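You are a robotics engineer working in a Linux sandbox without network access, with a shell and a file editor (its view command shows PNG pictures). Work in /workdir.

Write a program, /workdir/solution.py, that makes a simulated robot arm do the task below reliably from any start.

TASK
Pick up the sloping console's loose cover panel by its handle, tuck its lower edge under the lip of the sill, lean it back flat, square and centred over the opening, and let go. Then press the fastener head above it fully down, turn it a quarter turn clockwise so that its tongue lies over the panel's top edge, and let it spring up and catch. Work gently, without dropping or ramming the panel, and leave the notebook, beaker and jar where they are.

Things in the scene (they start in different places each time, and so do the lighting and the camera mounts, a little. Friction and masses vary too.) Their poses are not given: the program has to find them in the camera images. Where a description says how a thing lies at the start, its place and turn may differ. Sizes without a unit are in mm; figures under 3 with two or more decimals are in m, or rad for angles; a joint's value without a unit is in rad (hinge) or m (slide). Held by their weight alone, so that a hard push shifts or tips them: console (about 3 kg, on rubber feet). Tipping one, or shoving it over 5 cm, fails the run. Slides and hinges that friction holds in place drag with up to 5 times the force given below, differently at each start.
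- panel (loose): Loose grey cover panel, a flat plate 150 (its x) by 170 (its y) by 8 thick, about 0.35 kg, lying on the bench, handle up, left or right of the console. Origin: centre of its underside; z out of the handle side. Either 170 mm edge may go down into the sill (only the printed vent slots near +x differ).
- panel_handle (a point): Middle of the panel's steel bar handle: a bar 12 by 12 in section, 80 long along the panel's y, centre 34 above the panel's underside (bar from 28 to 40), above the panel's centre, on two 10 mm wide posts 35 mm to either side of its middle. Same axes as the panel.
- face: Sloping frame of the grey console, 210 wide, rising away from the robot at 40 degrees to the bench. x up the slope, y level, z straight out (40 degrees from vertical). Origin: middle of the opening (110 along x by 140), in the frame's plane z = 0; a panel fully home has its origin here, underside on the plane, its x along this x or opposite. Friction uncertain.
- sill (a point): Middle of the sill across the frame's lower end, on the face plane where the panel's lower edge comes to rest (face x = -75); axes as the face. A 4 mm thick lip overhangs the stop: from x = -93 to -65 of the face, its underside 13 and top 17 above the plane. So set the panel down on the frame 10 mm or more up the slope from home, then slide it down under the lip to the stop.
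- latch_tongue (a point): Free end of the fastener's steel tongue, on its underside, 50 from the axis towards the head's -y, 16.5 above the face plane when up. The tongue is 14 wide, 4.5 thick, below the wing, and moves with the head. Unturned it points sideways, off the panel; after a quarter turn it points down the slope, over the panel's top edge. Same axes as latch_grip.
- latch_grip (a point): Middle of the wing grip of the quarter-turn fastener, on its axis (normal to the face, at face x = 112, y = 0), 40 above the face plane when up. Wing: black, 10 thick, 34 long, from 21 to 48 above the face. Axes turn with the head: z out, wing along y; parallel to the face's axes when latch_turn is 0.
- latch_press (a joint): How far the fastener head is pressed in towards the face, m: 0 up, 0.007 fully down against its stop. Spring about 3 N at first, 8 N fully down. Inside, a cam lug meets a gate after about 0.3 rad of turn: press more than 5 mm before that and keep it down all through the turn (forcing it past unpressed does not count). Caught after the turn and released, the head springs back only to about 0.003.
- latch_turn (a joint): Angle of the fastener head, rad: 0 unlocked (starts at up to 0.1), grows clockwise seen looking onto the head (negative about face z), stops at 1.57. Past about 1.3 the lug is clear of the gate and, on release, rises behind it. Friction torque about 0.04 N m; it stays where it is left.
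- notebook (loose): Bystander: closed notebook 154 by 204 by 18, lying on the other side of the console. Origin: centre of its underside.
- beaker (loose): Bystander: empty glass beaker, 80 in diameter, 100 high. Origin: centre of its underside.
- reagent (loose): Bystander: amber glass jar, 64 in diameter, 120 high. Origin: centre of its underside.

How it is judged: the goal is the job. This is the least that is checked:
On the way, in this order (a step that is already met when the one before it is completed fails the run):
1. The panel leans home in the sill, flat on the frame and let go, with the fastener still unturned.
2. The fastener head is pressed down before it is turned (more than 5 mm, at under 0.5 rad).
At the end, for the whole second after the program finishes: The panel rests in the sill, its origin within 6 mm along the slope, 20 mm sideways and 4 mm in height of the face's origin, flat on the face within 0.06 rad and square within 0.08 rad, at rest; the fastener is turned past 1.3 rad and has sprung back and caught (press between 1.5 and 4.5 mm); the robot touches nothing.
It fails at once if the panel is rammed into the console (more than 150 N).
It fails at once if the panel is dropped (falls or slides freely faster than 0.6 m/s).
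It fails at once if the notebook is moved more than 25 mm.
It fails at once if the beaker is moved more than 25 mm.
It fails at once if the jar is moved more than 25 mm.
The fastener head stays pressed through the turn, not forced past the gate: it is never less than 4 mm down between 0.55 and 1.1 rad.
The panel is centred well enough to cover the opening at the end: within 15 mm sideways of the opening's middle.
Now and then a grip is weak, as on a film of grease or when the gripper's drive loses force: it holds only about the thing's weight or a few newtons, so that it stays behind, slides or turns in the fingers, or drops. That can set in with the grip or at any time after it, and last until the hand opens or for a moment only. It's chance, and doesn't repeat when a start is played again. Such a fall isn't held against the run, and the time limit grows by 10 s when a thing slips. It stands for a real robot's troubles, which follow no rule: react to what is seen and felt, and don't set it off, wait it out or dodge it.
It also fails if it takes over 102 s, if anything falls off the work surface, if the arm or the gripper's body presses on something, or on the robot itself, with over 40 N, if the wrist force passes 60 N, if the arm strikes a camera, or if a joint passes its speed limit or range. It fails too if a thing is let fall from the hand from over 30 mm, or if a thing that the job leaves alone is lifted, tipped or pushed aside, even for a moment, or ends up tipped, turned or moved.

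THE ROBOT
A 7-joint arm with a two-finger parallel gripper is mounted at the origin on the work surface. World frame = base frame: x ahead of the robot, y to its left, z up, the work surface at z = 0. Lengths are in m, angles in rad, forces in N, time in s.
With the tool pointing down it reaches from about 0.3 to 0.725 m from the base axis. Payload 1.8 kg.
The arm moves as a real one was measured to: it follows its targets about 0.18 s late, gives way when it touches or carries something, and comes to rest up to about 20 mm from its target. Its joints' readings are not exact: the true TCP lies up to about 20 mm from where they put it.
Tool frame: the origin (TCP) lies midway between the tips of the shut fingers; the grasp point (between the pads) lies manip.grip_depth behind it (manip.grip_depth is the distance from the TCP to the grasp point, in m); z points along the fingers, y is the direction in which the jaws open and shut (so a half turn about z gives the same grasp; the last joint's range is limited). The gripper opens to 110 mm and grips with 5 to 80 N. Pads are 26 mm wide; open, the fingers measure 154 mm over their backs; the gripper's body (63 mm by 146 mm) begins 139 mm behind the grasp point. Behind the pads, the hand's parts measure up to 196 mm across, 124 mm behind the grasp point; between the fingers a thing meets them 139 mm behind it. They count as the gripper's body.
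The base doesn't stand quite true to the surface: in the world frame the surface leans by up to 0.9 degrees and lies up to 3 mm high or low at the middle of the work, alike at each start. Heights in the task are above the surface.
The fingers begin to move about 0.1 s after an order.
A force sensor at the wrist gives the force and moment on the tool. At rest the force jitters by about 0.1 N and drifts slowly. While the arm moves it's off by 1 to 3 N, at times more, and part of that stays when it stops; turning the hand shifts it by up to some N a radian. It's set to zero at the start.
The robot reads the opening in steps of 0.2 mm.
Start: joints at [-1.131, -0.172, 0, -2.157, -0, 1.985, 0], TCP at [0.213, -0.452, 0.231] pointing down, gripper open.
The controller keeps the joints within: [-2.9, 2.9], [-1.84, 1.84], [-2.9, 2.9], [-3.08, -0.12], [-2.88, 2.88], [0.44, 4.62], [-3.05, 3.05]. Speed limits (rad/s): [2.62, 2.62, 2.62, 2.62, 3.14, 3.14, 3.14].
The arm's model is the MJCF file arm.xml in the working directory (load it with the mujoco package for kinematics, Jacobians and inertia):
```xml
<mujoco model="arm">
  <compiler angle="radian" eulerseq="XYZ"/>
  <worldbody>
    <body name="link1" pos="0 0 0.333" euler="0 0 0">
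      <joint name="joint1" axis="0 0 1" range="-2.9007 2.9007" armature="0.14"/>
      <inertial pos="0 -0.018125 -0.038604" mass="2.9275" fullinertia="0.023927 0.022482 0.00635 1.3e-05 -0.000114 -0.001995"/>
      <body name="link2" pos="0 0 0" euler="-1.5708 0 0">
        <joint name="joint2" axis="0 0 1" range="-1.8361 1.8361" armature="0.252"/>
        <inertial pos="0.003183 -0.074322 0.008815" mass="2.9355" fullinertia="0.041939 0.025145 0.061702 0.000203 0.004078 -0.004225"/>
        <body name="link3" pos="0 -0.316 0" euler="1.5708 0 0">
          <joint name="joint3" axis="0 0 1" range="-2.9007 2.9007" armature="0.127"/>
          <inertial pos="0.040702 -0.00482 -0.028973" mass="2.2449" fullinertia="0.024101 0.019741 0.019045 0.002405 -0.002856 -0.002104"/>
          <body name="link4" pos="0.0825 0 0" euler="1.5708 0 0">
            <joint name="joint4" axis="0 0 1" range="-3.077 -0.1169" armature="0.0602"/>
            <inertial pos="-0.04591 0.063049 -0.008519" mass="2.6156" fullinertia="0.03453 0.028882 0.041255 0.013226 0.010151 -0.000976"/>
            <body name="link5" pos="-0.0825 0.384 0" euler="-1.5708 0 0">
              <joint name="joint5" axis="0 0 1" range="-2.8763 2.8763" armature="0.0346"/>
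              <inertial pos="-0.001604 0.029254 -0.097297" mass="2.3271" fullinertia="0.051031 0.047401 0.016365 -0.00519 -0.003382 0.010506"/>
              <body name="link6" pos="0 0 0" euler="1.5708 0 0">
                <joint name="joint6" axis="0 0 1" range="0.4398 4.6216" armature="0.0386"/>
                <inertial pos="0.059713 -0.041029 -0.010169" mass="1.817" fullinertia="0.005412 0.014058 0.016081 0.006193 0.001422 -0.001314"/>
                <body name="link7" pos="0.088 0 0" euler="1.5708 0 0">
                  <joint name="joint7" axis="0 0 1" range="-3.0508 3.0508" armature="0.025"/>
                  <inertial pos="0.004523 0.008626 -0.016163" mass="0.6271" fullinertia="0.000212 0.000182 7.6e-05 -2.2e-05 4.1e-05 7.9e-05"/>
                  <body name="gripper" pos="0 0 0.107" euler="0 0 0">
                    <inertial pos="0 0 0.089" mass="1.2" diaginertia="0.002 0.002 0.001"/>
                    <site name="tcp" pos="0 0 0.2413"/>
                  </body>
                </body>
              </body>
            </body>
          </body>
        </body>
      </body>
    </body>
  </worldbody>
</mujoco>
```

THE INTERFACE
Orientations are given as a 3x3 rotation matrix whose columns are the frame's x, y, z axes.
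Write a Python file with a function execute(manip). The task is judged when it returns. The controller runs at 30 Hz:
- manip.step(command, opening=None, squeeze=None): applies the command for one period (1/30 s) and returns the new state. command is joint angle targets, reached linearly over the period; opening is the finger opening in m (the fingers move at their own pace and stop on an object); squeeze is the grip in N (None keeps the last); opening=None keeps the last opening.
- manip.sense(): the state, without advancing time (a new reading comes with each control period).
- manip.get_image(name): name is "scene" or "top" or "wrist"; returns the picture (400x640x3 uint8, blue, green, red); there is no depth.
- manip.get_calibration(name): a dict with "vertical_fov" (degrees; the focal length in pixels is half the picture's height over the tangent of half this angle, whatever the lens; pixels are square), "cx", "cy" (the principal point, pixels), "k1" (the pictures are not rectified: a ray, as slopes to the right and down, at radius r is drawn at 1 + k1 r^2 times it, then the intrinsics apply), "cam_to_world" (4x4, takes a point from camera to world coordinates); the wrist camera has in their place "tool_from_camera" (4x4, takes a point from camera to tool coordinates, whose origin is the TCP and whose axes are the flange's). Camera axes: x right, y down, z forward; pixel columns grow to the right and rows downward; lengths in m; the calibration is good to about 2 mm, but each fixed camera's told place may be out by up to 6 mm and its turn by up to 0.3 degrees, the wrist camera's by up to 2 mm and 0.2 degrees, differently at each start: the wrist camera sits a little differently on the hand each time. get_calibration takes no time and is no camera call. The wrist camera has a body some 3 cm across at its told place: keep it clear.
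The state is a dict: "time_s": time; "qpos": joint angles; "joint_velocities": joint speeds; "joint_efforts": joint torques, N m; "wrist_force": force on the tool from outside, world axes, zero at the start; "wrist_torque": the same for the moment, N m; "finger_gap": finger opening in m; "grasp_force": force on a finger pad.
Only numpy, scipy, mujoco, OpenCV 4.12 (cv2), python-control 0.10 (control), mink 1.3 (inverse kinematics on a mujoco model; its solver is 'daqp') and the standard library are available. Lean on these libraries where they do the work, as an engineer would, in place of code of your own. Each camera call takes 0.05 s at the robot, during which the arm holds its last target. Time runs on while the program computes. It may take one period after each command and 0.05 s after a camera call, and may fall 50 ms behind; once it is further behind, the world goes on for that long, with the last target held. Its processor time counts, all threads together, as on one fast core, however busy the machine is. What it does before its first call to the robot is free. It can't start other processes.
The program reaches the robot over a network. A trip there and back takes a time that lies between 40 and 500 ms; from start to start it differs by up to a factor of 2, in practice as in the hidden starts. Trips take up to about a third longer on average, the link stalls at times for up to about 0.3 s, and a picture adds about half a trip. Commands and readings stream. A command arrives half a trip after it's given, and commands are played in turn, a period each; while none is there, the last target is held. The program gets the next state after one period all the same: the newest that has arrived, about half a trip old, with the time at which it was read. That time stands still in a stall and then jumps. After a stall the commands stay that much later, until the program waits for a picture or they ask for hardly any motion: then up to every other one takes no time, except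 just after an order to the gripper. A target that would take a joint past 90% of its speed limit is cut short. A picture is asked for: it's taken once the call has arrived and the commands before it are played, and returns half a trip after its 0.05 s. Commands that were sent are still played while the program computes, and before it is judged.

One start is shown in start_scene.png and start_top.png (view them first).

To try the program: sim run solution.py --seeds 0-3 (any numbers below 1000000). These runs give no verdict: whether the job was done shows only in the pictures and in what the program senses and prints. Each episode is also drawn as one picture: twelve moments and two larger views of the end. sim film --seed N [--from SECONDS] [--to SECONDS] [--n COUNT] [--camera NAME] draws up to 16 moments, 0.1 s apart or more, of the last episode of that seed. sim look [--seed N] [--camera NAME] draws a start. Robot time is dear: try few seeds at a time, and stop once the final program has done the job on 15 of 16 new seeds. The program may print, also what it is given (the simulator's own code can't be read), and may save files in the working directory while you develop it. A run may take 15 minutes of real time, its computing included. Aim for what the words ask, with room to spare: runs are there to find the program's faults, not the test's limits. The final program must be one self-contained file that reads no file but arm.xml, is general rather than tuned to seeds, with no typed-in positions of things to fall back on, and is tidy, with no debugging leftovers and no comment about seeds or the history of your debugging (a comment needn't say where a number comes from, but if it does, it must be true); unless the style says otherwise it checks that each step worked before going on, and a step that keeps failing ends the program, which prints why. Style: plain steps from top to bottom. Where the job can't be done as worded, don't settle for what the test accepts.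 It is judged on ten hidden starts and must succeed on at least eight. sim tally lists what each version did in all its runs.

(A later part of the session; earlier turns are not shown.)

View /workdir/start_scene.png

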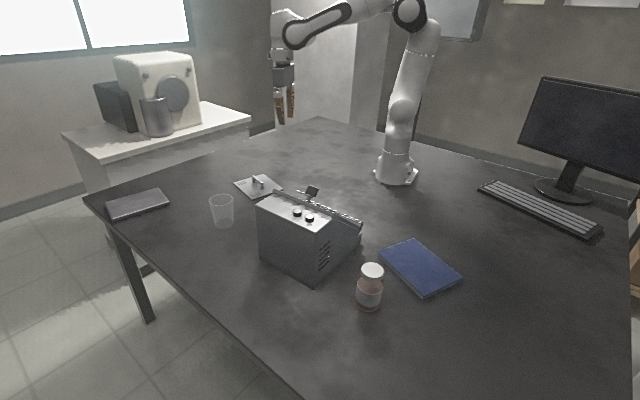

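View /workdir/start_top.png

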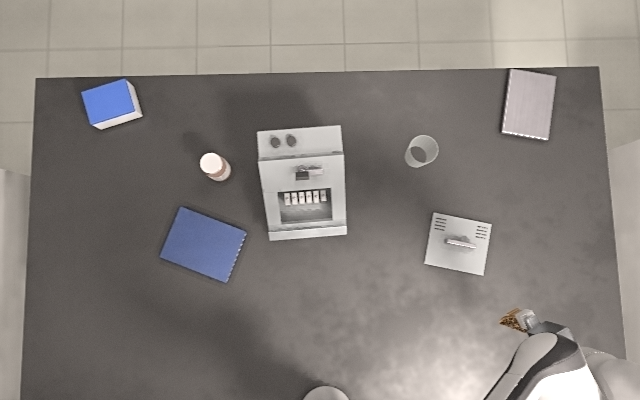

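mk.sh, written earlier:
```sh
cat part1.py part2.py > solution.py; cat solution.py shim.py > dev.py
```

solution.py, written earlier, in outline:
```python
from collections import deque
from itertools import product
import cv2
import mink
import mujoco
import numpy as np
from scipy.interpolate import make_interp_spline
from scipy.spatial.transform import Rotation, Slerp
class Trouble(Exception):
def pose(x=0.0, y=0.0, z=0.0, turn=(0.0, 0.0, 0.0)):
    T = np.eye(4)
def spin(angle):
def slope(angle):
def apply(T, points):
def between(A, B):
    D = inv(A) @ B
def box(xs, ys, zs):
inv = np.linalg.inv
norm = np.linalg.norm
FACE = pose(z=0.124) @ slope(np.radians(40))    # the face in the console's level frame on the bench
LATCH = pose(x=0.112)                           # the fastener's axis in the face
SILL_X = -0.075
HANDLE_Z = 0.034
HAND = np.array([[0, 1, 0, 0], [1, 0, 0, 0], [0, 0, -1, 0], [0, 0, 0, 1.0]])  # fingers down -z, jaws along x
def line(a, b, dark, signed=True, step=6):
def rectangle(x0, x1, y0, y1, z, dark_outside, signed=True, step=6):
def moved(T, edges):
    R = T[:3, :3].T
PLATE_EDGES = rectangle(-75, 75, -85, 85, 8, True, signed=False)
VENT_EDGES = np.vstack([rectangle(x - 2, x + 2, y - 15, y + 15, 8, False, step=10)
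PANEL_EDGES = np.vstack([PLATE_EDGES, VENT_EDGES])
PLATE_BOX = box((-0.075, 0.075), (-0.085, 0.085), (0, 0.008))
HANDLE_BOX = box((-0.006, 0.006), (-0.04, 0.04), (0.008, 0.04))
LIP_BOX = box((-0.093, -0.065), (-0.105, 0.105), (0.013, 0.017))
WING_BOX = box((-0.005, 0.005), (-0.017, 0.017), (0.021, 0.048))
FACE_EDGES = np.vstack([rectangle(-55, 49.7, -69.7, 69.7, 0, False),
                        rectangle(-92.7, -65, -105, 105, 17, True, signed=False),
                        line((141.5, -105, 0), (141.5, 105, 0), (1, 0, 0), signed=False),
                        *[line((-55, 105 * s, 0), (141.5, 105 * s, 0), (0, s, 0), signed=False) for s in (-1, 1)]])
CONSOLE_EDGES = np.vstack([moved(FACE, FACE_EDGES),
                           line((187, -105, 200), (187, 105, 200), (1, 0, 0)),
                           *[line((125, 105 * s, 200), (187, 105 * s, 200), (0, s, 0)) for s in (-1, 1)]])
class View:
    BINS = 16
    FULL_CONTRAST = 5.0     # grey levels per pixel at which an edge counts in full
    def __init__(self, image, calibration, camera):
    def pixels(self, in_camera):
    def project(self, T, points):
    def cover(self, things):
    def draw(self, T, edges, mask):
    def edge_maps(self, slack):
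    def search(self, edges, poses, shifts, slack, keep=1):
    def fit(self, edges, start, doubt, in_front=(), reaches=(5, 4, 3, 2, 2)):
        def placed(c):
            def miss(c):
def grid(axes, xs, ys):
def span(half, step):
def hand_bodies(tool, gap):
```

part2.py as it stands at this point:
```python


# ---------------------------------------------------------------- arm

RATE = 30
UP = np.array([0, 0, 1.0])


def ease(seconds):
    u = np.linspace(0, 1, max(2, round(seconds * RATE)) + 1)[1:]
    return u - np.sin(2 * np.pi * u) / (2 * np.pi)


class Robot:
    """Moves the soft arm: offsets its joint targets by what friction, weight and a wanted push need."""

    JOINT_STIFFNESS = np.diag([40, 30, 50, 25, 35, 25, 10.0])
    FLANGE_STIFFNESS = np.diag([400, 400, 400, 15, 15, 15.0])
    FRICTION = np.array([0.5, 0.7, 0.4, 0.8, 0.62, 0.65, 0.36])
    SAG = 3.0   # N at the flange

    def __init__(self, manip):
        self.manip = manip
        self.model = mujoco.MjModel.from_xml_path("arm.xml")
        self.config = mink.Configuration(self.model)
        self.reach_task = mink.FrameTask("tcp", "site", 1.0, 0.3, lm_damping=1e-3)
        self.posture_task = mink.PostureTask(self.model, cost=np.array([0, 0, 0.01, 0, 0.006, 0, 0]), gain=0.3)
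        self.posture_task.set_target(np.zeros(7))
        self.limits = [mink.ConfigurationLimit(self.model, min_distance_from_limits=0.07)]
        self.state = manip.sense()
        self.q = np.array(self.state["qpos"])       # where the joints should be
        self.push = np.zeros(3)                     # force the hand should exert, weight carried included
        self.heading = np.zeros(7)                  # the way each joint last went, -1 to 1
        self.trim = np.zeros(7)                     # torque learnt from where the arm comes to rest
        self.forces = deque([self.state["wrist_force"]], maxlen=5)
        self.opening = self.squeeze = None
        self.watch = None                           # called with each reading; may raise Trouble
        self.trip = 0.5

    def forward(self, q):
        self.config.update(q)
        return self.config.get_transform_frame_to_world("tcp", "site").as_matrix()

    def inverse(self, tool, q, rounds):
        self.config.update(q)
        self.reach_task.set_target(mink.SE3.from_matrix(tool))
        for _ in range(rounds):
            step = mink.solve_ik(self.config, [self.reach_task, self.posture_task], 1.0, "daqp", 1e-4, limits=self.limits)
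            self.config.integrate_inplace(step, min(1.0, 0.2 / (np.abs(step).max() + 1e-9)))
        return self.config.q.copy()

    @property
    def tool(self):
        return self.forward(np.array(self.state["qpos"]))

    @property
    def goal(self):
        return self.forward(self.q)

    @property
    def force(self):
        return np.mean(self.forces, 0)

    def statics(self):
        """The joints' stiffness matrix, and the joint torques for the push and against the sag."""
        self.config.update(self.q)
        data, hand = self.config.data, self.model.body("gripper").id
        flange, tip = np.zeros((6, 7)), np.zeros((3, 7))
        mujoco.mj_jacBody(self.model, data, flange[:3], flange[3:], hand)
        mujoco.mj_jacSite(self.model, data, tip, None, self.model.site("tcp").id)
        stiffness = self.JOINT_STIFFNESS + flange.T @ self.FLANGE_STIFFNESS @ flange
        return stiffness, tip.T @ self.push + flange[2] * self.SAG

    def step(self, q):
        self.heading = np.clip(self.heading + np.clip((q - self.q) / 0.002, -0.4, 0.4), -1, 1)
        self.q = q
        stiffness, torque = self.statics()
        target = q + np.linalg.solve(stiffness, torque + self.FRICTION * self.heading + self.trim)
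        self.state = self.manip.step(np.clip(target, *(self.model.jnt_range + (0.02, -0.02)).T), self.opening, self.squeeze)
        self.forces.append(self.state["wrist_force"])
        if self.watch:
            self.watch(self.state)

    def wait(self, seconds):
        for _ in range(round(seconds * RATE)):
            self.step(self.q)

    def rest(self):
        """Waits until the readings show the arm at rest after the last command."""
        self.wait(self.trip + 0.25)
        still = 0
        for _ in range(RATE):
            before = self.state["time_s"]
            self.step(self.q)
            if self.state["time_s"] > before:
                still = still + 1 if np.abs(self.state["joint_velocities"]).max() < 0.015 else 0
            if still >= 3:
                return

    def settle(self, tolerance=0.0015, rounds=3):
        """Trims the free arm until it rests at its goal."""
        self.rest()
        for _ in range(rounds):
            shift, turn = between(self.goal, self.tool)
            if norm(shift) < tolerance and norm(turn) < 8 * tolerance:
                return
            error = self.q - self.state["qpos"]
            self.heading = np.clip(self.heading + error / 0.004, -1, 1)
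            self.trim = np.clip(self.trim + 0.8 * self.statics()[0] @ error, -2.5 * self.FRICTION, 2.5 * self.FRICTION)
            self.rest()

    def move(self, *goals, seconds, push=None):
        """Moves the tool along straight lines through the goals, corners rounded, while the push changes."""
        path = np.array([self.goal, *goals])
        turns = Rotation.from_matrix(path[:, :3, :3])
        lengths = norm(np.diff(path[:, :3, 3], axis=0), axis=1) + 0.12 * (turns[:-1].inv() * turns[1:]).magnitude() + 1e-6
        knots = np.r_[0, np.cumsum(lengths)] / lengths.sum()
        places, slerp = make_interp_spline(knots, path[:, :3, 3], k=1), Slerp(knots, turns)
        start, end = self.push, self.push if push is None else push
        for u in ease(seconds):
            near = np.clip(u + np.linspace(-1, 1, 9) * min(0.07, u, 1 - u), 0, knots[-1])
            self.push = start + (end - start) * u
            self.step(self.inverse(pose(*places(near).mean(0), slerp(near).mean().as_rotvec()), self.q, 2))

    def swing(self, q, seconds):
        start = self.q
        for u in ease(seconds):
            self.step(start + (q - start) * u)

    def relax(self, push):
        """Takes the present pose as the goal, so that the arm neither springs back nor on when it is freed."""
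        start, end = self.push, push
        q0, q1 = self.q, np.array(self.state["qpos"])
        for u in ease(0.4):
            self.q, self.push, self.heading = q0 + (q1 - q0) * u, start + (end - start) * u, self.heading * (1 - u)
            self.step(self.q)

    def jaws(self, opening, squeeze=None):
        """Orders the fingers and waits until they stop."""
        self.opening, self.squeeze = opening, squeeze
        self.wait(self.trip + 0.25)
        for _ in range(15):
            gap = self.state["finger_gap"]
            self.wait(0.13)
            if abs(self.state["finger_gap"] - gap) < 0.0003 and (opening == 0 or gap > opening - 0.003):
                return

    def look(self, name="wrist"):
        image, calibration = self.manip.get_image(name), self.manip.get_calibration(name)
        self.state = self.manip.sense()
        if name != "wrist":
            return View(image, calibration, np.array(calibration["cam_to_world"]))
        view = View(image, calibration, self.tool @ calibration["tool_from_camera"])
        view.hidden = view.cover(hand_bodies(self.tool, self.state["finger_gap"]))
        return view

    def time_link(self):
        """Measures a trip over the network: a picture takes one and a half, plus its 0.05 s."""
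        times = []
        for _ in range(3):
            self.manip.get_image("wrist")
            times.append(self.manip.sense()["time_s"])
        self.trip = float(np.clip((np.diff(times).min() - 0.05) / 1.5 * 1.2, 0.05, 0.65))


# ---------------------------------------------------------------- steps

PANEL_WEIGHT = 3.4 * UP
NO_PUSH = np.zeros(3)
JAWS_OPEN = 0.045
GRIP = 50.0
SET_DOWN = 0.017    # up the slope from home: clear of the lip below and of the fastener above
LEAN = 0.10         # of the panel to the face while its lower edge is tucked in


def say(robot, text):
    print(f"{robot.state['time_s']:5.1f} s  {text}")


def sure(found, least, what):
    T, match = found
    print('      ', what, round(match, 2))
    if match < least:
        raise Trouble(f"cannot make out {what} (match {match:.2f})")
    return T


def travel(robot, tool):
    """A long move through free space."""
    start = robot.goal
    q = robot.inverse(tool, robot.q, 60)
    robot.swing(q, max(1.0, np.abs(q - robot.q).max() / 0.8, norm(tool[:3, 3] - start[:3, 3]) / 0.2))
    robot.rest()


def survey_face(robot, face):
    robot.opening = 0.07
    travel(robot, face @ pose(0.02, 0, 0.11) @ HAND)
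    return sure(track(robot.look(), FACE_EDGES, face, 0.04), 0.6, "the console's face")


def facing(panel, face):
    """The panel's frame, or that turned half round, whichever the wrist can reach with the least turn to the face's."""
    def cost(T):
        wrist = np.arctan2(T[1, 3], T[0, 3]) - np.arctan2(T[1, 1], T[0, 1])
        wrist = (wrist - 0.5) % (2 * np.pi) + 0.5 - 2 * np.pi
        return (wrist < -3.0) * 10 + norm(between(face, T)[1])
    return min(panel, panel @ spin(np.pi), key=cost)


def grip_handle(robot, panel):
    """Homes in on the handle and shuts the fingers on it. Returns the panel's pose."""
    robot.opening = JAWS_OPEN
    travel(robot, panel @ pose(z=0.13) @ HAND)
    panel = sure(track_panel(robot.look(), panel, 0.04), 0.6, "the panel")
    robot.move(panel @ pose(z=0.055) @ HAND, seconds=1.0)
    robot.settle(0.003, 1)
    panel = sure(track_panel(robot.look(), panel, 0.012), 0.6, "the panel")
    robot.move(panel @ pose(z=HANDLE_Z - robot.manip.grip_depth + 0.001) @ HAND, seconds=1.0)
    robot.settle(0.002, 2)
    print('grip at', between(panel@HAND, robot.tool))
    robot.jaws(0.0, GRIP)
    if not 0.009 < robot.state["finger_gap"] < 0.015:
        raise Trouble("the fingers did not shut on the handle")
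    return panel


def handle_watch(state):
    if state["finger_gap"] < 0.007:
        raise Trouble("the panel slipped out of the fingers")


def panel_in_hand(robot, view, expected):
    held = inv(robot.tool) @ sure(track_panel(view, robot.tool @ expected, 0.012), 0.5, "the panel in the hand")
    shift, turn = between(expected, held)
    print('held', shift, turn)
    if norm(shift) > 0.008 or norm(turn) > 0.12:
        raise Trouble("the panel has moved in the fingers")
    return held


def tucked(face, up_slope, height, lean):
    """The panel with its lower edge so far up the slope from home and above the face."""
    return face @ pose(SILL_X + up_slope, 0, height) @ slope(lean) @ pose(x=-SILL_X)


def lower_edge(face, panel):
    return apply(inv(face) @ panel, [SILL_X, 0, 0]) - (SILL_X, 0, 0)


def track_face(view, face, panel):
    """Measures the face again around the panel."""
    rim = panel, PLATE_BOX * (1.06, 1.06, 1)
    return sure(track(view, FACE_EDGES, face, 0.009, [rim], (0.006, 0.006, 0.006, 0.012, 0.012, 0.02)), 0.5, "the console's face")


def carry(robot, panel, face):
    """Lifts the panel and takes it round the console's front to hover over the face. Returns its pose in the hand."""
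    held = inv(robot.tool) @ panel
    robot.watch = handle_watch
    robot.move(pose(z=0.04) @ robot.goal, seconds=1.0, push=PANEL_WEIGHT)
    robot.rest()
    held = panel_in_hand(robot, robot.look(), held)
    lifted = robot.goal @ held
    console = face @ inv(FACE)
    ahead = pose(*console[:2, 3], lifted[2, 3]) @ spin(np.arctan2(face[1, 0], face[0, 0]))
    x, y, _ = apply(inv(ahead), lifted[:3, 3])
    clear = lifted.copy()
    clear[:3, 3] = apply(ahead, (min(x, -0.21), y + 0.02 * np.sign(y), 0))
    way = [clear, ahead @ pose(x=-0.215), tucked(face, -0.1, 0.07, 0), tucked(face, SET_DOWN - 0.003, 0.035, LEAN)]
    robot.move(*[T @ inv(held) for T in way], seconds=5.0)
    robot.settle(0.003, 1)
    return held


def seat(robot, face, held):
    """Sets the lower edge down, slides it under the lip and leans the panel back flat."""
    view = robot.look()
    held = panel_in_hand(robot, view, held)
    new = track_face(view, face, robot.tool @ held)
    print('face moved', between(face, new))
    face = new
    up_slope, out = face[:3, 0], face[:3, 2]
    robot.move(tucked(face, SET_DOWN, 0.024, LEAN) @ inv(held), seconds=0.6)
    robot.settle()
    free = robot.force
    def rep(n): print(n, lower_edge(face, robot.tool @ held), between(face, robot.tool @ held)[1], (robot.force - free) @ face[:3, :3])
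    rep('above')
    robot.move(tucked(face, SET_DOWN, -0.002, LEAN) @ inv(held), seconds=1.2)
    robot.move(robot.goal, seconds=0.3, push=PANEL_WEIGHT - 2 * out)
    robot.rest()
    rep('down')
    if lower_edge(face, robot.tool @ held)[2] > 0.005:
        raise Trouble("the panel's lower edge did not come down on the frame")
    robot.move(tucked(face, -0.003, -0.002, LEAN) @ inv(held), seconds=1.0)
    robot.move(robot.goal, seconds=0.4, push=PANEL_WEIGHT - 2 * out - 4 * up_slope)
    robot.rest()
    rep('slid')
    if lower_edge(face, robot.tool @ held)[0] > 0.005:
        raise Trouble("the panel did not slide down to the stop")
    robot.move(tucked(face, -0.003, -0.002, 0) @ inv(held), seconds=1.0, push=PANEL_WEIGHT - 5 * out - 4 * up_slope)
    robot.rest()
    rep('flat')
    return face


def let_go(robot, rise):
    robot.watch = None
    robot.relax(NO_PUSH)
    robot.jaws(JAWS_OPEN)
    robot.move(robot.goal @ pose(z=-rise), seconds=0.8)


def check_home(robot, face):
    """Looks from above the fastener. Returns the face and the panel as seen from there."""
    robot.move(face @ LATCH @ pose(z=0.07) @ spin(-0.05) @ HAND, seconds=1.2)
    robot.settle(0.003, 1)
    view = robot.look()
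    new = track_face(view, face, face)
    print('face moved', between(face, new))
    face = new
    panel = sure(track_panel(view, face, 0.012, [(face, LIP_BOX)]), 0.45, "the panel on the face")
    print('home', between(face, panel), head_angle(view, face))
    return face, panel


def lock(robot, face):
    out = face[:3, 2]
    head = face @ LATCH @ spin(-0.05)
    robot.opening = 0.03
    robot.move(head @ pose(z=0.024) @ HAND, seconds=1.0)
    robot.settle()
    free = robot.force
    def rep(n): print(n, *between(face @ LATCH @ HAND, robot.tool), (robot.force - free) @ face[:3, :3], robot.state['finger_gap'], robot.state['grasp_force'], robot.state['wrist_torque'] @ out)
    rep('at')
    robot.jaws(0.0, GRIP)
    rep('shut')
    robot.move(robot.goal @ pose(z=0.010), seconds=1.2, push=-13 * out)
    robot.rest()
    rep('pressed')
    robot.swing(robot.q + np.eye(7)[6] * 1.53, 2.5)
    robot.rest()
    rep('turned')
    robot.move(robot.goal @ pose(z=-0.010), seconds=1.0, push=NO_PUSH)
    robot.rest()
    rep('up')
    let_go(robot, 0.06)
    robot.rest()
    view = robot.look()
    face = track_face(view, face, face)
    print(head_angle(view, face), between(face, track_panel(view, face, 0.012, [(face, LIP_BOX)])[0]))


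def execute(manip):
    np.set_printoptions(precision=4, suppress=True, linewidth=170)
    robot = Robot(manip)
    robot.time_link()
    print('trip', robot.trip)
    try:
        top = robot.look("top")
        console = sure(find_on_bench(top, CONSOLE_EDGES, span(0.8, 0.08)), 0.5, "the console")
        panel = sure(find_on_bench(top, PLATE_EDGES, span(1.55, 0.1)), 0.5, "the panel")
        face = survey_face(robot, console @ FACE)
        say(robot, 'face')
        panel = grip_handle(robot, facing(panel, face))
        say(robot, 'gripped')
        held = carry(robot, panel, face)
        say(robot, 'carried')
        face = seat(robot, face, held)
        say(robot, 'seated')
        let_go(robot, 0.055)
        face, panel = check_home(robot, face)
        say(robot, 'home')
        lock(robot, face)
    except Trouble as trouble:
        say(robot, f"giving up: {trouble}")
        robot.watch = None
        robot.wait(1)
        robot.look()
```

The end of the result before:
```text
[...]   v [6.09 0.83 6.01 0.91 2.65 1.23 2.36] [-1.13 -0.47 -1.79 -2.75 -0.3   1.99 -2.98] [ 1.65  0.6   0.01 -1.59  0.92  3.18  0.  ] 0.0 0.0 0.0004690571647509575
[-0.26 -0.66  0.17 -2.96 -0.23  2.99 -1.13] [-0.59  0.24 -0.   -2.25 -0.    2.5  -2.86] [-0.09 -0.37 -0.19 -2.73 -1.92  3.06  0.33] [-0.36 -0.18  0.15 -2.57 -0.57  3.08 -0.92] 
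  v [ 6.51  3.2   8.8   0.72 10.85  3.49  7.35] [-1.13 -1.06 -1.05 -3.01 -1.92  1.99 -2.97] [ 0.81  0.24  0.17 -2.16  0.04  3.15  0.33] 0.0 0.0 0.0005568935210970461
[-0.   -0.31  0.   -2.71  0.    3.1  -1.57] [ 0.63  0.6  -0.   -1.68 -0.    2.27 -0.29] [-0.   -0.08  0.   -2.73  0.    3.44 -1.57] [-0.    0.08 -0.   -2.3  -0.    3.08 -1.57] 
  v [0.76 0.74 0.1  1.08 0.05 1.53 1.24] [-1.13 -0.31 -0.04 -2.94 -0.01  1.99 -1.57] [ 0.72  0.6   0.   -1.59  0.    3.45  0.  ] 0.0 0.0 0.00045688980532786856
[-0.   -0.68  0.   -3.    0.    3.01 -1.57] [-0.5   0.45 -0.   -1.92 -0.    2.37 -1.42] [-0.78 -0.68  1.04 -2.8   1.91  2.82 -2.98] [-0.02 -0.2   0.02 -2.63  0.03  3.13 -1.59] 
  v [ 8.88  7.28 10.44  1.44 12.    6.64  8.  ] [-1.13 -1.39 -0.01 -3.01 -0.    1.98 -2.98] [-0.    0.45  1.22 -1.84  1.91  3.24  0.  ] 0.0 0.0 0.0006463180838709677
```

```bash
cd /workdir; cat > kin.py <<'E'
from solution import *
from scipy.optimize import least_squares
np.set_printoptions(precision=2,suppress=True,linewidth=170)
M=mujoco.MjModel.from_xml_path('arm.xml');D=mujoco.MjData(M)
def fk(q):
    D.qpos[:]=q;mujoco.mj_kinematics(M,D);mujoco.mj_comPos(M,D);T=np.eye(4);T[:3,:3]=D.site_xmat[0].reshape(3,3);T[:3,3]=D.site_xpos[0];return T
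def jac(q):
    fk(q);J=np.zeros((6,7));mujoco.mj_jacSite(M,D,J[:3],J[3:],0);J[:3]/=.3;return J
def solve(T,q):
    for i in range(200):
        F=fk(q);e=np.r_[(T[:3,3]-F[:3,3])/.3,Rotation.from_matrix(T[:3,:3]@F[:3,:3].T).as_rotvec()]
        if norm(e)<1e-6:break
        J=jac(q);d=J.T@np.linalg.solve(J@J.T+1e-4*np.eye(6),e);q=q+d*min(1,.2/abs(d).max())
    return q
if __name__=='__main__':
  for cx,cy,ca in[(.65,0,0),(.56,0,0),(.6,0,.1),(.56,-.08,.3),(.65,-.08,.3)]:
    face=pose(cx,cy)@spin(ca)@FACE
    for nm,T in (('seat',tucked(face,.01,0,.06)@pose(z=.015)@HAND),):
        print(cx,cy,ca,nm)
        for q3 in (-2.2,-1.6,-1.2,-.8,-.4,0,.4,.8,1.2,1.6,2.2):
            q=np.array([-q3,-.4,q3,-2.6,0,2.9,-1.57])
            s=least_squares(lambda x:np.r_[np.concatenate(between(T,fk(x))),x[2]-q3],q);q=s.x
            print('  ',q,np.linalg.svd(jac(q))[1][-1].round(3),'' if s.cost<1e-8 else 'X')
E
python3 kin.py
```

```text
0.65 0 0 seat
   [ 2.4  -0.07 -2.2  -2.3   1.9   3.32 -3.36] 0.012 X
   [ 1.64 -0.03 -1.6  -2.66  0.18  3.42 -1.73] 0.017 X
   [ 1.05  0.14 -1.2  -2.59 -0.65  3.47 -0.97] 0.079 
   [ 0.74  0.07 -0.8  -2.63 -0.26  3.44 -1.33] 0.064 
   [ 0.37  0.05 -0.4  -2.64 -0.11  3.44 -1.47] 0.069 
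   [-0.    0.05 -0.   -2.64  0.    3.44 -1.57] 0.071 
   [-0.37  0.05  0.4  -2.64  0.11  3.44 -1.67] 0.069 
   [-0.74  0.07  0.8  -2.63  0.26  3.44 -1.81] 0.064 
   [-1.05  0.14  1.2  -2.59  0.65  3.47 -2.18] 0.079 
   [-1.64 -0.03  1.6  -2.66 -0.18  3.42 -1.41] 0.017 X
   [-2.4  -0.07  2.2  -2.3  -1.9   3.32  0.22] 0.012 X
0.56 0 0 seat
   [ 2.39  0.25 -2.2  -2.57  2.26  3.11 -3.56] 0.097 
   [ 1.34  0.53 -1.6  -2.74 -0.93  3.86 -0.56] 0.188 X
   [ 1.49 -0.46 -1.2  -2.77  1.09  3.74 -2.66] 0.143 
   [ 1.   -0.25 -0.8  -2.86  0.73  3.56 -2.23] 0.098 
   [ 0.5  -0.19 -0.4  -2.9   0.36  3.51 -1.88] 0.1 
   [-0.   -0.18  0.   -2.92  0.    3.5  -1.57] 0.11 
   [-0.5  -0.19  0.4  -2.9  -0.36  3.51 -1.26] 0.1 
   [-1.   -0.25  0.8  -2.86 -0.73  3.56 -0.91] 0.098 
   [-1.49 -0.46  1.2  -2.77 -1.09  3.74 -0.48] 0.143 
   [-1.34  0.53  1.6  -2.74  0.93  3.86 -2.58] 0.188 X
   [-2.39  0.25  2.2  -2.57 -2.26  3.11  0.42] 0.097 
0.6 0 0.1 seat
   [ 2.33  0.11 -2.2  -2.48  2.09  3.09 -3.58] 0.08 
   [ 1.25  0.44 -1.6  -2.59 -1.18  3.82 -0.48] 0.172 X
   [ 1.26 -0.09 -1.2  -2.35 -3.64  3.22  1.99] 0.062 
   [ 0.65 -0.08 -0.8  -2.77 -0.38  3.48 -1.43] 0.067 
   [ 0.21 -0.06 -0.4  -2.76 -0.56  3.49 -1.27] 0.072 
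   [-0.21 -0.05  0.   -2.74 -0.64  3.5  -1.19] 0.075 
   [-0.62 -0.05  0.4  -2.73 -0.71  3.51 -1.12] 0.076 
   [-1.04 -0.06  0.8  -2.72 -0.78  3.52 -1.05] 0.075 
   [-1.46 -0.1   1.2  -2.7  -0.91  3.55 -0.91] 0.078 
   [-1.9  -0.22  1.6  -2.64 -1.05  3.65 -0.72] 0.121 X
   [-2.11  0.07  2.2  -2.38 -3.81  3.21  2.2 ] 0.058 
0.56 -0.08 0.3 seat
   [ 1.95  0.34 -2.2  -2.64  1.66  2.54 -3.48] 0.275 
   [ 1.01 -0.75 -1.6  -2.65 -1.37  3.04 -1.29] 0.128 X
   [ 0.92 -0.53 -1.2  -2.79  0.43  3.23 -2.7 ] 0.219 
   [ 0.63 -0.29 -0.8  -2.65  1.41  2.99 -3.46] 0.114 
   [ 0.21 -0.22 -0.4  -2.64  1.5   2.88 -3.49] 0.157 
   [-0.2  -0.2   0.   -2.64  1.55  2.8  -3.5 ] 0.186 
   [-1.04  0.09  0.4  -2.49 -1.67  3.7  -0.69] 0.125 
   [-1.43  0.13  0.8  -2.49 -1.71  3.65 -0.67] 0.108 
   [-1.81  0.25  1.2  -2.46 -1.87  3.53 -0.56] 0.083 
   [-2.17  0.58  1.6  -2.72 -0.98  3.19 -1.59] 0.199 
   [-2.85 -0.14  2.2  -2.5  -1.58  3.84 -0.7 ] 0.17 
0.65 -0.08 0.3 seat
   [ 2.05 -0.07 -2.2  -2.38  1.46  2.88 -3.4 ] 0.167 
   [ 1.31 -1.36 -1.6  -2.38 -1.7   2.47 -1.21] 0.304 
   [ 1.02  0.11 -1.2  -2.37  1.55  2.74 -3.42] 0.199 
   [ 0.63  0.06 -0.8  -2.37  1.52  2.79 -3.41] 0.192 
   [ 0.23  0.04 -0.4  -2.37  1.51  2.81 -3.41] 0.186 
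   [-0.16  0.04 -0.   -2.37  1.49  2.83 -3.41] 0.182 
   [-0.89  0.31  0.4  -2.13 -1.94  3.59 -0.3 ] 0.094 
   [-1.2   0.41  0.8  -2.05 -2.37  3.49  0.07] 0.126 
   [-1.61  0.56  1.2  -2.43 -1.01  3.21 -1.45] 0.153 X
   [-1.72  0.38  1.6  -2.48  0.88  3.16 -3.01] 0.231 X
   [-2.8  -0.45  2.2  -2.17 -1.53  3.97 -0.47] 0.207
```

```bash
cd /workdir; cat > kin2.py <<'E'
from kin import *
def lat(q):
    fk(q);e=D.body('link4').xpos;w=D.body('link6').xpos;return (w[0]*e[1]-w[1]*e[0])/norm(w[:2])
def ik(T,b,q):
    s=least_squares(lambda x:np.r_[np.concatenate(between(T,fk(x))),lat(x)-b],q);return s.x,s.cost
for b in (.07,.11,.15):
  print('b',b)
  for cx,cy,ca in[(.66,0,0),(.55,0,0),(.6,0,.1),(.55,-.09,.3),(.66,-.09,.3),(.55,.09,.2)]:
    face=pose(cx,cy)@spin(ca)@FACE;H=spin(np.pi)@HAND
    q=np.array([1.8,.4,-1.8,-2.6,1.5,2.7,0])
    print(cx,cy,ca)
    for nm,T in (('surv',face@pose(.02,0,.11)),('via',tucked(face,-.1,.07,0)@pose(z=.015)),('hov',tucked(face,.014,.035,.1)@pose(z=.015)),('seat',tucked(face,0,0,.1)@pose(z=.015)),('latch',face@LATCH@pose(z=.015))):
        q,c=ik(T@H,b,q);print('  ',nm.ljust(6),q,np.linalg.svd(jac(q))[1][-1].round(3),'' if c<1e-8 else 'X')
E
python3 kin2.py
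```

```text
b 0.07
0.66 0 0
   surv   [ 2.53  0.33 -2.41 -2.61  0.89  3.    0.89] 0.157 
   via    [ 2.43  0.28 -2.2  -2.65  2.09  3.1  -0.21] 0.09 
   hov    [ 1.83  0.24 -1.66 -2.4   1.99  3.09 -0.14] 0.129 
   seat   [ 1.39  0.26 -1.25 -2.33  2.26  3.05 -0.41] 0.138 
   latch  [ 1.14  0.29 -1.09 -2.18  0.93  2.95  0.87] 0.168 
0.55 0 0
   surv   [ 2.98  0.69 -2.83 -2.96  0.62  2.97  1.14] 0.244 
   via    [ 3.12  0.55 -2.74 -2.97  2.14  3.2  -0.19] 0.093 
   hov    [ 2.79  0.39 -2.55 -2.7   2.19  3.13 -0.33] 0.099 
   seat   [ 2.49  0.3  -2.32 -2.63  2.51  3.06 -0.68] 0.127 
   latch  [ 2.28  0.27 -2.15 -2.53  1.01  3.02  0.79] 0.146 
0.6 0 0.1
   surv   [ 2.79  0.49 -2.7  -2.76  1.01  2.92  0.66] 0.183 
   via    [ 2.83  0.45 -2.64 -2.88  1.91  3.   -0.17] 0.11 
   hov    [ 2.48  0.31 -2.35 -2.61  1.95  2.99 -0.22] 0.122 
   seat   [ 2.09  0.25 -1.98 -2.55  2.2   2.95 -0.47] 0.136 
   latch  [ 1.72  0.24 -1.65 -2.35  1.13  2.92  0.58] 0.176 
0.55 -0.09 0.3
   surv   [ 2.38  0.57 -2.78 -2.74  1.14  2.45  0.04] 0.337 
   via    [ 2.23  0.53 -2.73 -2.92  1.4   2.45 -0.37] 0.302 
   hov    [ 2.27  0.42 -2.61 -2.73  1.55  2.52 -0.32] 0.284 
   seat   [ 2.09  0.32 -2.39 -2.7   1.71  2.54 -0.47] 0.273 
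   latch  [ 1.96  0.27 -2.16 -2.43  1.26  2.61  0.09] 0.258 
0.66 -0.09 0.3
   surv   [ 1.97  0.3  -2.29 -2.43  1.21  2.52  0.07] 0.287 
   via    [ 1.84  0.28 -2.2  -2.62  1.52  2.54 -0.35] 0.281 
   hov    [ 1.52  0.24 -1.79 -2.41  1.59  2.57 -0.27] 0.206 
   seat   [ 1.11  0.25 -1.37 -2.38  1.71  2.58 -0.38] 0.22 
   latch  [ 0.89  0.3  -1.09 -2.08  1.22  2.59  0.2 ] 0.278 
0.55 0.09 0.2
   surv   [ 3.11  0.65 -2.82 -2.93  0.76  2.95  0.97] 0.221 
   via    [ 3.24  0.55 -2.74 -2.99  2.    3.14 -0.11] 0.081 
   hov    [ 2.92  0.39 -2.55 -2.7   2.08  3.08 -0.27] 0.101 
   seat   [ 2.62  0.3  -2.3  -2.64  2.39  3.02 -0.6 ] 0.129 
   latch  [ 2.36  0.26 -2.09 -2.5   1.08  2.99  0.69] 0.153 
b 0.11
0.66 0 0
   surv   [ 2.28  0.42 -2.16 -2.57  1.14  2.9   0.72] 0.192 
   via    [ 2.26  0.39 -2.02 -2.69  1.97  2.99 -0.02] 0.126 
   hov    [ 1.81  0.38 -1.67 -2.44  1.92  2.97  0.01] 0.15 
   seat   [ 1.53  0.39 -1.39 -2.37  2.13  2.94 -0.19] 0.181 
   latch  [ 1.28  0.44 -1.27 -2.14  1.18  2.82  0.72] 0.221 
0.55 0 0
   surv   [ 2.84  0.71 -2.66 -2.93  0.89  2.9   0.95] 0.225 
   via    [ 2.99  0.62 -2.55 -3.04  1.9   3.1   0.15] 0.079 
   hov    [ 2.6   0.48 -2.34 -2.75  2.02  3.03 -0.07] 0.117 
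   seat   [ 2.32  0.41 -2.1  -2.68  2.32  2.98 -0.39] 0.157 
   latch  [ 2.06  0.39 -1.95 -2.5   1.24  2.91  0.64] 0.189 
0.6 0 0.1
   surv   [ 2.57  0.55 -2.49 -2.74  1.19  2.81  0.54] 0.21 
   via    [ 2.62  0.52 -2.42 -2.9   1.87  2.89 -0.07] 0.142 
   hov    [ 2.27  0.42 -2.14 -2.64  1.91  2.87 -0.11] 0.161 
   seat   [ 1.97  0.38 -1.86 -2.58  2.12  2.84 -0.31] 0.182 
   latch  [ 1.67  0.38 -1.64 -2.33  1.3   2.8   0.49] 0.231 
0.55 -0.09 0.3
   surv   [ 2.17  0.62 -2.6  -2.72  1.24  2.34 -0.01] 0.367 
   via    [ 2.02  0.59 -2.53 -2.92  1.47  2.33 -0.39] 0.337 
   hov    [ 2.03  0.5  -2.39 -2.73  1.6   2.4  -0.32] 0.323 
   seat   [ 1.85  0.42 -2.17 -2.7   1.74  2.42 -0.45] 0.309 
   latch  [ 1.74  0.4  -1.98 -2.42  1.37  2.49  0.05] 0.293 
0.66 -0.09 0.3
   surv   [ 1.73  0.41 -2.08 -2.42  1.32  2.41  0.02] 0.315 
   via    [ 1.63  0.39 -2.01 -2.62  1.58  2.42 -0.35] 0.319 
   hov    [ 1.43  0.38 -1.74 -2.41  1.65  2.44 -0.26] 0.258 
   seat   [ 1.19  0.39 -1.47 -2.38  1.76  2.45 -0.36] 0.263 
   latch  [ 1.03  0.45 -1.3  -2.07  1.36  2.46  0.16] 0.321 
0.55 0.09 0.2
   surv   [ 2.95  0.68 -2.64 -2.89  1.    2.87  0.8 ] 0.215 
   via    [ 3.08  0.62 -2.55 -3.03  1.87  3.03  0.09] 0.093 
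   hov    [ 2.71  0.48 -2.33 -2.75  1.98  2.98 -0.08] 0.129 
   seat   [ 2.44  0.41 -2.09 -2.68  2.25  2.93 -0.36] 0.161 
   latch  [ 2.16  0.39 -1.91 -2.47  1.27  2.87  0.57] 0.198 
b 0.15
0.66 0 0
   surv   [ 2.11  0.55 -2.03 -2.55  1.3   2.77  0.63] 0.227 
   via    [ 2.16  0.52 -1.92 -2.72  1.92  2.87  0.1 ] 0.163 
   hov    [ 1.8   0.52 -1.67 -2.46  1.9   2.85  0.11] 0.183 
   seat   [ 1.59  0.54 -1.47 -2.41  2.08  2.83 -0.04] 0.207 
   latch  [ 1.36  0.6  -1.4  -2.12  1.35  2.68  0.65] 0.259 
0.55 0 0
   surv   [ 2.69  0.76 -2.5  -2.9   1.1   2.8   0.81] 0.228 
   via    [ 2.85  0.71 -2.38 -3.08  1.82  2.98  0.29] 0.1 
   hov    [ 2.45  0.59 -2.19 -2.79  1.94  2.92  0.07] 0.148 
   seat   [ 2.21  0.53 -1.97 -2.72  2.2   2.88 -0.18] 0.187 
   latch  [ 1.94  0.53 -1.86 -2.48  1.38  2.78  0.57] 0.222 
0.6 0 0.1
   surv   [ 2.39  0.64 -2.33 -2.72  1.32  2.69  0.47] 0.244 
   via    [ 2.46  0.62 -2.26 -2.92  1.85  2.77  0.01] 0.177 
   hov    [ 2.13  0.54 -2.02 -2.66  1.9   2.75 -0.03] 0.201 
   seat   [ 1.91  0.51 -1.8  -2.61  2.08  2.73 -0.19] 0.221 
   latch  [ 1.64  0.54 -1.65 -2.31  1.43  2.66  0.44] 0.259 
0.55 -0.09 0.3
   surv   [ 1.99  0.7  -2.45 -2.71  1.32  2.22 -0.05] 0.397 
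   via    [ 1.85  0.68 -2.37 -2.92  1.52  2.21 -0.4 ] 0.356 
   hov    [ 1.85  0.6  -2.24 -2.74  1.65  2.27 -0.31] 0.36 
   seat   [ 1.7   0.54 -2.04 -2.71  1.78  2.29 -0.42] 0.339 
   latch  [ 1.62  0.54 -1.9  -2.41  1.46  2.36  0.03] 0.334 
0.66 -0.09 0.3
   surv   [ 1.58  0.54 -1.98 -2.41  1.42  2.27 -0.01] 0.346 
   via    [ 1.51  0.52 -1.91 -2.62  1.64  2.29 -0.35] 0.334 
   hov    [ 1.38  0.53 -1.72 -2.42  1.72  2.31 -0.25] 0.325 
   seat   [ 1.22  0.54 -1.53 -2.39  1.82  2.32 -0.32] 0.33 
   latch  [ 1.1   0.61 -1.43 -2.06  1.49  2.31  0.13] 0.343 
0.55 0.09 0.2
   surv   [ 2.79  0.74 -2.48 -2.87  1.17  2.77  0.69] 0.23 
   via    [ 2.93  0.71 -2.39 -3.06  1.83  2.91  0.2 ] 0.121 
   hov    [ 2.56  0.58 -2.18 -2.77  1.93  2.86  0.03] 0.164 
   seat   [ 2.33  0.53 -1.97 -2.72  2.16  2.83 -0.19] 0.194 
   latch  [ 2.05  0.53 -1.84 -2.45  1.4   2.74  0.51] 0.231
```

```bash
cd /workdir; python3 - <<'E'
import re
s=open('part2.py').read()
def sub(a,b,new):
    global s
    i=s.index(a);j=s.index(b,i);s=s[:i]+new+s[j:]
sub('def ease(','class Robot','''def ease(seconds):
    """Progress from 0 to 1 at each control period, with soft ends."""
    t = np.linspace(0, seconds, max(2, round(seconds * RATE)) + 2)[1:-1]
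    speed = np.sin(np.pi / 2 * np.minimum(np.minimum(t, seconds - t) / min(0.7, seconds / 2), 1)) ** 2
    return np.cumsum(speed) / speed.sum()


''')
sub('        self.posture_task = ','        self.limits','        self.elbow_task = mink.FrameTask("link4", "body", 0.03, 0.0)\n')
s=s.replace("    SAG = 3.0   # N at the flange\n","    SAG = 3.0           # N at the flange\n    JOINT_SPEED = 1.3   # rad/s\n")
s=s.replace("        self.trip = 0.5\n","        self.trip = 0.5\n        self.hand = HAND                            # the tool's axes in those of a thing it faces\n")
sub('    def inverse(','    @property','''    def elbow_out(self, q):
        """How far the elbow stands to the left of the upright plane through base and wrist, and that way."""
        self.config.update(q)
        left = np.cross(UP, self.config.data.body("link6").xpos)
        left /= norm(left)
        return left @ self.config.data.body("link4").xpos, left

    def inverse(self, tool, elbow_out, q, rounds):
        self.reach_task.set_target(mink.SE3.from_matrix(tool))
        for _ in range(rounds):
            out, left = self.elbow_out(q)
            elbow = self.config.get_transform_frame_to_world("link4", "body")
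            self.elbow_task.set_target(mink.SE3.from_translation((elbow_out - out) * left) @ elbow)
            step = mink.solve_ik(self.config, [self.reach_task, self.elbow_task], 1.0, "daqp", 1e-6, limits=self.limits)
            q = q + step * min(1.0, 0.2 / (np.abs(step).max() + 1e-9))
        return q

''')
sub('    def move(','    def relax(','''    def move(self, *goals, seconds, push=None):
        """Moves the tool along straight lines through the goals, corners rounded, while the push changes."""
        path = np.array([self.goal, *goals])
        turns = Rotation.from_matrix(path[:, :3, :3])
        lengths = norm(np.diff(path[:, :3, 3], axis=0), axis=1) + 0.12 * (turns[:-1].inv() * turns[1:]).magnitude() + 1e-6
        knots = np.r_[0, np.cumsum(lengths)]
        places, slerp = make_interp_spline(knots, path[:, :3, 3], k=1), Slerp(knots, turns)
        elbow_out, joints = self.elbow_out(self.q)[0], [self.q]
        for s in np.linspace(0, knots[-1], 3 + int(knots[-1] / 0.008))[1:]:
            near = np.clip(s + np.linspace(-1, 1, 9) * min(0.04, s, knots[-1] - s), 0, knots[-1])
            tool = pose(*places(near).mean(0), slerp(near).mean().as_rotvec())
            joints.append(self.inverse(tool, elbow_out, joints[-1], 3))
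        shift, turn = between(self.forward(joints[-1]), goals[-1])
        if norm(shift) > 0.004 or norm(turn) > 0.04:
            raise Trouble("a pose is out of the arm's reach")
        self.follow(joints, seconds, push)

    def follow(self, joints, seconds, push=None):
        """Plays a path of joint angles, slowing down where a joint would be too fast."""
        spans = np.maximum(np.abs(np.diff(joints, axis=0)).max(1) / self.JOINT_SPEED, 0.5 * seconds / (len(joints) - 1))
        times = np.r_[0, np.cumsum(spans)]
        path = make_interp_spline(times / times[-1], joints, k=1)
        start, end = self.push, self.push if push is None else push
        for u in ease(max(seconds, times[-1] + min(0.7, times[-1]))):
            self.push = start + (end - start) * u
            self.step(path(u))

''')
sub('def travel(','def grip_handle(','''def face_console(robot, face):
    """Brings the hand before the face and measures that.

    Pointing at the face with the elbow upright puts shoulder and wrist close to a singularity, so
    the elbow goes out to one side and the hand takes the half turn that suits that side.
    """
    wrist = apply(face, (0, 0, 0.37))
    side = 1 if np.cross(wrist, face[:3, 0])[2] > 0 else -1
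    robot.hand = spin(np.pi) @ HAND if side > 0 else HAND
    robot.opening = 0.07
    posture = np.array([2.0 * side, 0.55, -1.9 * side, -2.6, 1.4 * side, 2.7, 0.0])
    q = robot.inverse(face @ pose(*SURVEY) @ robot.hand, ELBOW_OUT * side, posture, 40)
    u = np.linspace(0, 1, 30)[:, None]
    arch = 0.45 * np.sin(np.pi * u) * np.eye(7)[3]
    robot.follow(robot.q + (q - robot.q) * u + arch, 3.0)
    robot.rest()
    return sure(track(robot.look(), FACE_EDGES, face, 0.04), 0.6, "the console's face")


def facing(panel, face):
    """The panel's frame, turned half round if need be so that its x points the way of the face's."""
    return panel if panel[:3, 0] @ face[:3, 0] > 0 else panel @ spin(np.pi)


''')
s=s.replace("JAWS_OPEN = ","ELBOW_OUT = 0.15\nSURVEY = (0.04, 0, 0.10)    # from where the hand sees all of the face\nJAWS_OPEN = ")
s=s.replace("    travel(robot, panel @ pose(z=0.13) @ HAND)\n","    above = panel @ pose(z=0.13) @ robot.hand\n    robot.move(pose(z=0.07) @ above, above, seconds=2.5)\n    robot.rest()\n")
s=s.replace("survey_face(","face_console(").replace("robot.swing(robot.q + np.eye(7)[6] * 1.53, 2.5)","robot.follow([robot.q, robot.q + np.eye(7)[6] * 1.53], 2.5)")
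i=s.index('def grip_handle');s=s[:i]+s[i:].replace("@ HAND","@ robot.hand").replace("@HAND","@robot.hand")
s=s.replace("tucked(face, -0.1, 0.07, 0)","console @ pose(-0.125, 0, 0.115) @ slope(0.5)")
open('part2.py','w').write(s)
E
sh mk.sh; cat > dry.py <<'E'
from solution import *
import time,solution
np.set_printoptions(precision=2,suppress=True,linewidth=170)
class F:
    grip_depth=.0189
    def __init__(s): s.q=np.array([-1.131,-0.172,0,-2.157,0,1.985,0]);s.Q=[s.q]
    def sense(s): return dict(qpos=s.q,wrist_force=np.zeros(3),time_s=len(s.Q)/30,joint_velocities=np.zeros(7),finger_gap=.012,grasp_force=50)
    def step(s,c,o,q):
        s.q=s.r.q.copy();s.Q.append(s.q);return s.sense()
solution.panel_in_hand=lambda r,v,e:e
solution.track=lambda v,e,g,r:(g,1);solution.sure=lambda f,*a:f[0]
pts=box(np.linspace(-.075,.075,31),np.linspace(-.085,.085,18),[0])
for cx,cy,ca,px,py,pa in [(.56,.07,-.3,.45,-.4,.65),(.56,-.08,.3,.45,.4,-.65),(.65,.07,-.3,.57,-.4,.65),(.65,-.08,.3,.55,.4,.65),(.56,-.08,-.3,.45,-.3,.7),(.65,0,0.01,.55,.4,-.65),(.56,0,0.01,.55,-.3,-.65),(.56,0.06,0.15,.55,-.4,.65),(.56,0.0,-0.01,.55,.4,-.65),(.56,0.0,-0.01,.57,-.4,-.65)]:
    f=F();r=f.r=Robot(f);r.look=lambda:None;r.trip=.1
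    con=pose(cx,cy)@spin(ca);face=con@FACE;face_console(r,face);n0=len(f.Q);a=r.q.copy()
    P=np.array([r.forward(q)[:3,3] for q in f.Q]);z0=P[:,2].min();h0=apply(inv(face),P)[:,2].min()
    p=facing(pose(px,py)@spin(pa),face);ab=p@pose(z=.13)@r.hand;r.move(pose(z=.07)@ab,ab,seconds=2.5);n1=len(f.Q);r.move(p@pose(z=.015)@r.hand,seconds=2);b=r.q.copy();n2=len(f.Q)
    h=carry(r,p,face);c=r.q.copy();n3=len(f.Q)
    lip=apply(face,box(np.linspace(-.093,-.065,3),np.linspace(-.105,.105,30),[0,.017]))
    from scipy.spatial import cKDTree;tr=cKDTree(lip)
    cl=min(tr.query(apply(r.forward(q)@h,pts))[0].min() for q in f.Q[n2:]);zl=min(apply(r.forward(q)@h,pts)[:,2].min() for q in f.Q[n2+35:])
    r.move(tucked(face,0,0,.1)@inv(h),seconds=1);r.move(face@LATCH@pose(z=.02)@r.hand,seconds=1.5);Q=np.array(f.Q)
    print(a,b,c,r.q,'\n  v',abs(np.diff(Q,axis=0)).max()*30,Q.min(0),Q.max(0),'z',np.array([z0,P[:,2].max(),h0,cl,zl])*100,'t',np.array([n0,n1-n0,n3-n2])/30)
E
python3 dry.py
```

```text
[-2.03  0.66  2.38 -2.66 -1.34  2.3  -0.03] [-1.72  0.76  1.1  -1.96 -0.85  2.17 -2.42] [-1.91  0.59  2.22 -2.73 -1.68  2.32  0.28] [-1.66  0.53  1.9  -2.4  -1.46  2.39 -0.07] 
  v 1.2904465190433245 [-2.83 -0.17  0.   -2.96 -1.82  1.85 -2.67] [-1.13  0.93  2.44 -1.85  0.    2.53  0.39] z [20.18 23.58 -1.73  1.84  3.98] t [3.47 2.83 6.87]
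[ 1.98  0.65 -2.37 -2.65  1.34  2.27  0.  ] [ 1.72  0.76 -1.1  -1.96  0.85  2.17  2.42] [ 1.87  0.59 -2.21 -2.72  1.67  2.3  -0.3 ] [ 1.63  0.53 -1.89 -2.4   1.46  2.37  0.06] 
  v 1.2846203441033577 [-1.13 -0.17 -2.44 -2.97  0.    1.85 -0.4 ] [ 2.83  0.96  0.   -1.85  1.8   2.53  2.67] z [20.31 23.7   7.31  1.84  3.98] t [3.57 2.87 6.87]
[-1.65  0.54  1.98 -2.4  -1.41  2.32 -0.05] [-1.44  1.11  1.19 -1.52 -1.07  1.89 -2.31] [-1.5   0.53  1.79 -2.47 -1.73  2.34  0.24] [-1.21  0.59  1.49 -2.11 -1.48  2.35 -0.15] 
  v 1.2835696467183078 [-2.56 -0.17  0.   -2.7  -1.84  1.53 -2.5 ] [-1.13  1.13  2.01 -1.37  0.    2.51  0.32] z [22.5  29.52  3.27  1.84  4.  ] t [3.47 2.8  6.87]
[ 1.61  0.54 -1.97 -2.39  1.41  2.3   0.04] [ 1.48  1.02 -1.13 -1.61  0.99  1.96  1.03] [ 1.46  0.52 -1.78 -2.46  1.72  2.33 -0.25] [ 1.18  0.59 -1.49 -2.11  1.48  2.33  0.14] 
  v 1.177673079059931 [-1.13 -0.17 -2.02 -2.71  0.    1.63 -0.33] [ 2.58  1.02  0.   -1.47  1.83  2.38  1.23] z [22.5  29.64  9.15  1.84  4.  ] t [3.47 2.5  6.87]
[-2.56  0.68  2.4  -2.75 -1.3   2.62 -0.41] [-1.76  0.64  1.2  -2.2  -0.81  2.28 -2.31] [-2.44  0.59  2.21 -2.77 -1.86  2.69  0.07] [-2.    0.53  1.86 -2.43 -1.44  2.63 -0.36] 
  v 1.276954153153207 [-2.82 -0.17  0.   -2.94 -2.05  1.95 -2.48] [-1.13  0.71  2.41 -1.96  0.    2.69  0.24] z [20.25 23.3   1.67  1.84  4.  ] t [3.47 2.53 6.87]
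[ 2.05  0.54 -1.99 -2.51  1.29  2.75  0.63] [ 1.48  1.02 -1.13 -1.61  0.99  1.96  2.33] [ 1.85  0.52 -1.72 -2.49  1.91  2.84  0.09] [ 1.42  0.58 -1.45 -2.17  1.35  2.69  0.63] 
  v 1.279696115578386 [-1.13 -0.17 -2.03 -2.71  0.    1.63 -0.07] [ 2.17  1.02  0.   -1.47  2.09  2.84  2.44] z [22.63 29.46  5.45  1.84  4.  ] t [3.63 2.5  6.87]
[ 2.55  0.68 -2.4  -2.79  1.17  2.79  0.72] [ 0.44  0.83 -1.09 -1.86  0.87  2.12  1.2 ] [ 2.39  0.57 -2.15 -2.76  1.94  2.9   0.05] [ 1.91  0.53 -1.85 -2.46  1.37  2.76  0.57] 
  v 1.2859010572585983 [-1.13 -0.17 -2.43 -3.    0.    1.81 -0.18] [ 2.66  0.83  0.   -1.75  2.19  2.9   1.25] z [19.97 23.18  0.21  1.84  4.  ] t [4.   2.5  6.87]
[ 2.62  0.68 -2.4  -2.78  1.21  2.75  0.64] [ 0.22  1.02 -1.13 -1.61  0.99  1.96 -0.22] [ 2.47  0.58 -2.16 -2.76  1.93  2.85  0.02] [ 2.    0.53 -1.84 -2.44  1.39  2.73  0.52] 
  v 1.288839542560769 [-1.13 -0.17 -2.42 -2.98  0.    1.62 -0.35] [ 2.72  1.02  0.   -1.47  2.16  2.85  0.99] z [20.22 23.26  1.43  1.84  4.  ] t [4.07 2.63 6.87]
[-2.55  0.68  2.4  -2.79 -1.17  2.79 -0.72] [-0.22  1.02  1.13 -1.61 -0.99  1.96  0.22] [-2.39  0.57  2.15 -2.76 -1.94  2.9  -0.05] [-1.91  0.53  1.85 -2.46 -1.37  2.76 -0.57] 
  v 1.2846682353706695 [-2.66 -0.17  0.   -3.   -2.19  1.62 -1.05] [-0.22  1.02  2.43 -1.47  0.    2.9   0.42] z [19.97 23.18  4.82  1.84  4.  ] t [3.47 2.6  6.87]
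[-2.55  0.68  2.4  -2.79 -1.17  2.79 -0.72] [-1.44  1.11  1.19 -1.52 -1.07  1.89 -1.01] [-2.39  0.57  2.15 -2.76 -1.94  2.9  -0.06] [-1.91  0.53  1.85 -2.46 -1.37  2.76 -0.57] 
  v 1.074403628541618 [-2.66 -0.17  0.   -3.   -2.19  1.54 -1.3 ] [-1.13  1.12  2.43 -1.38  0.    2.9   0.18] z [19.97 23.18  4.82  1.84  4.  ] t [3.47 2.5  6.87]
```

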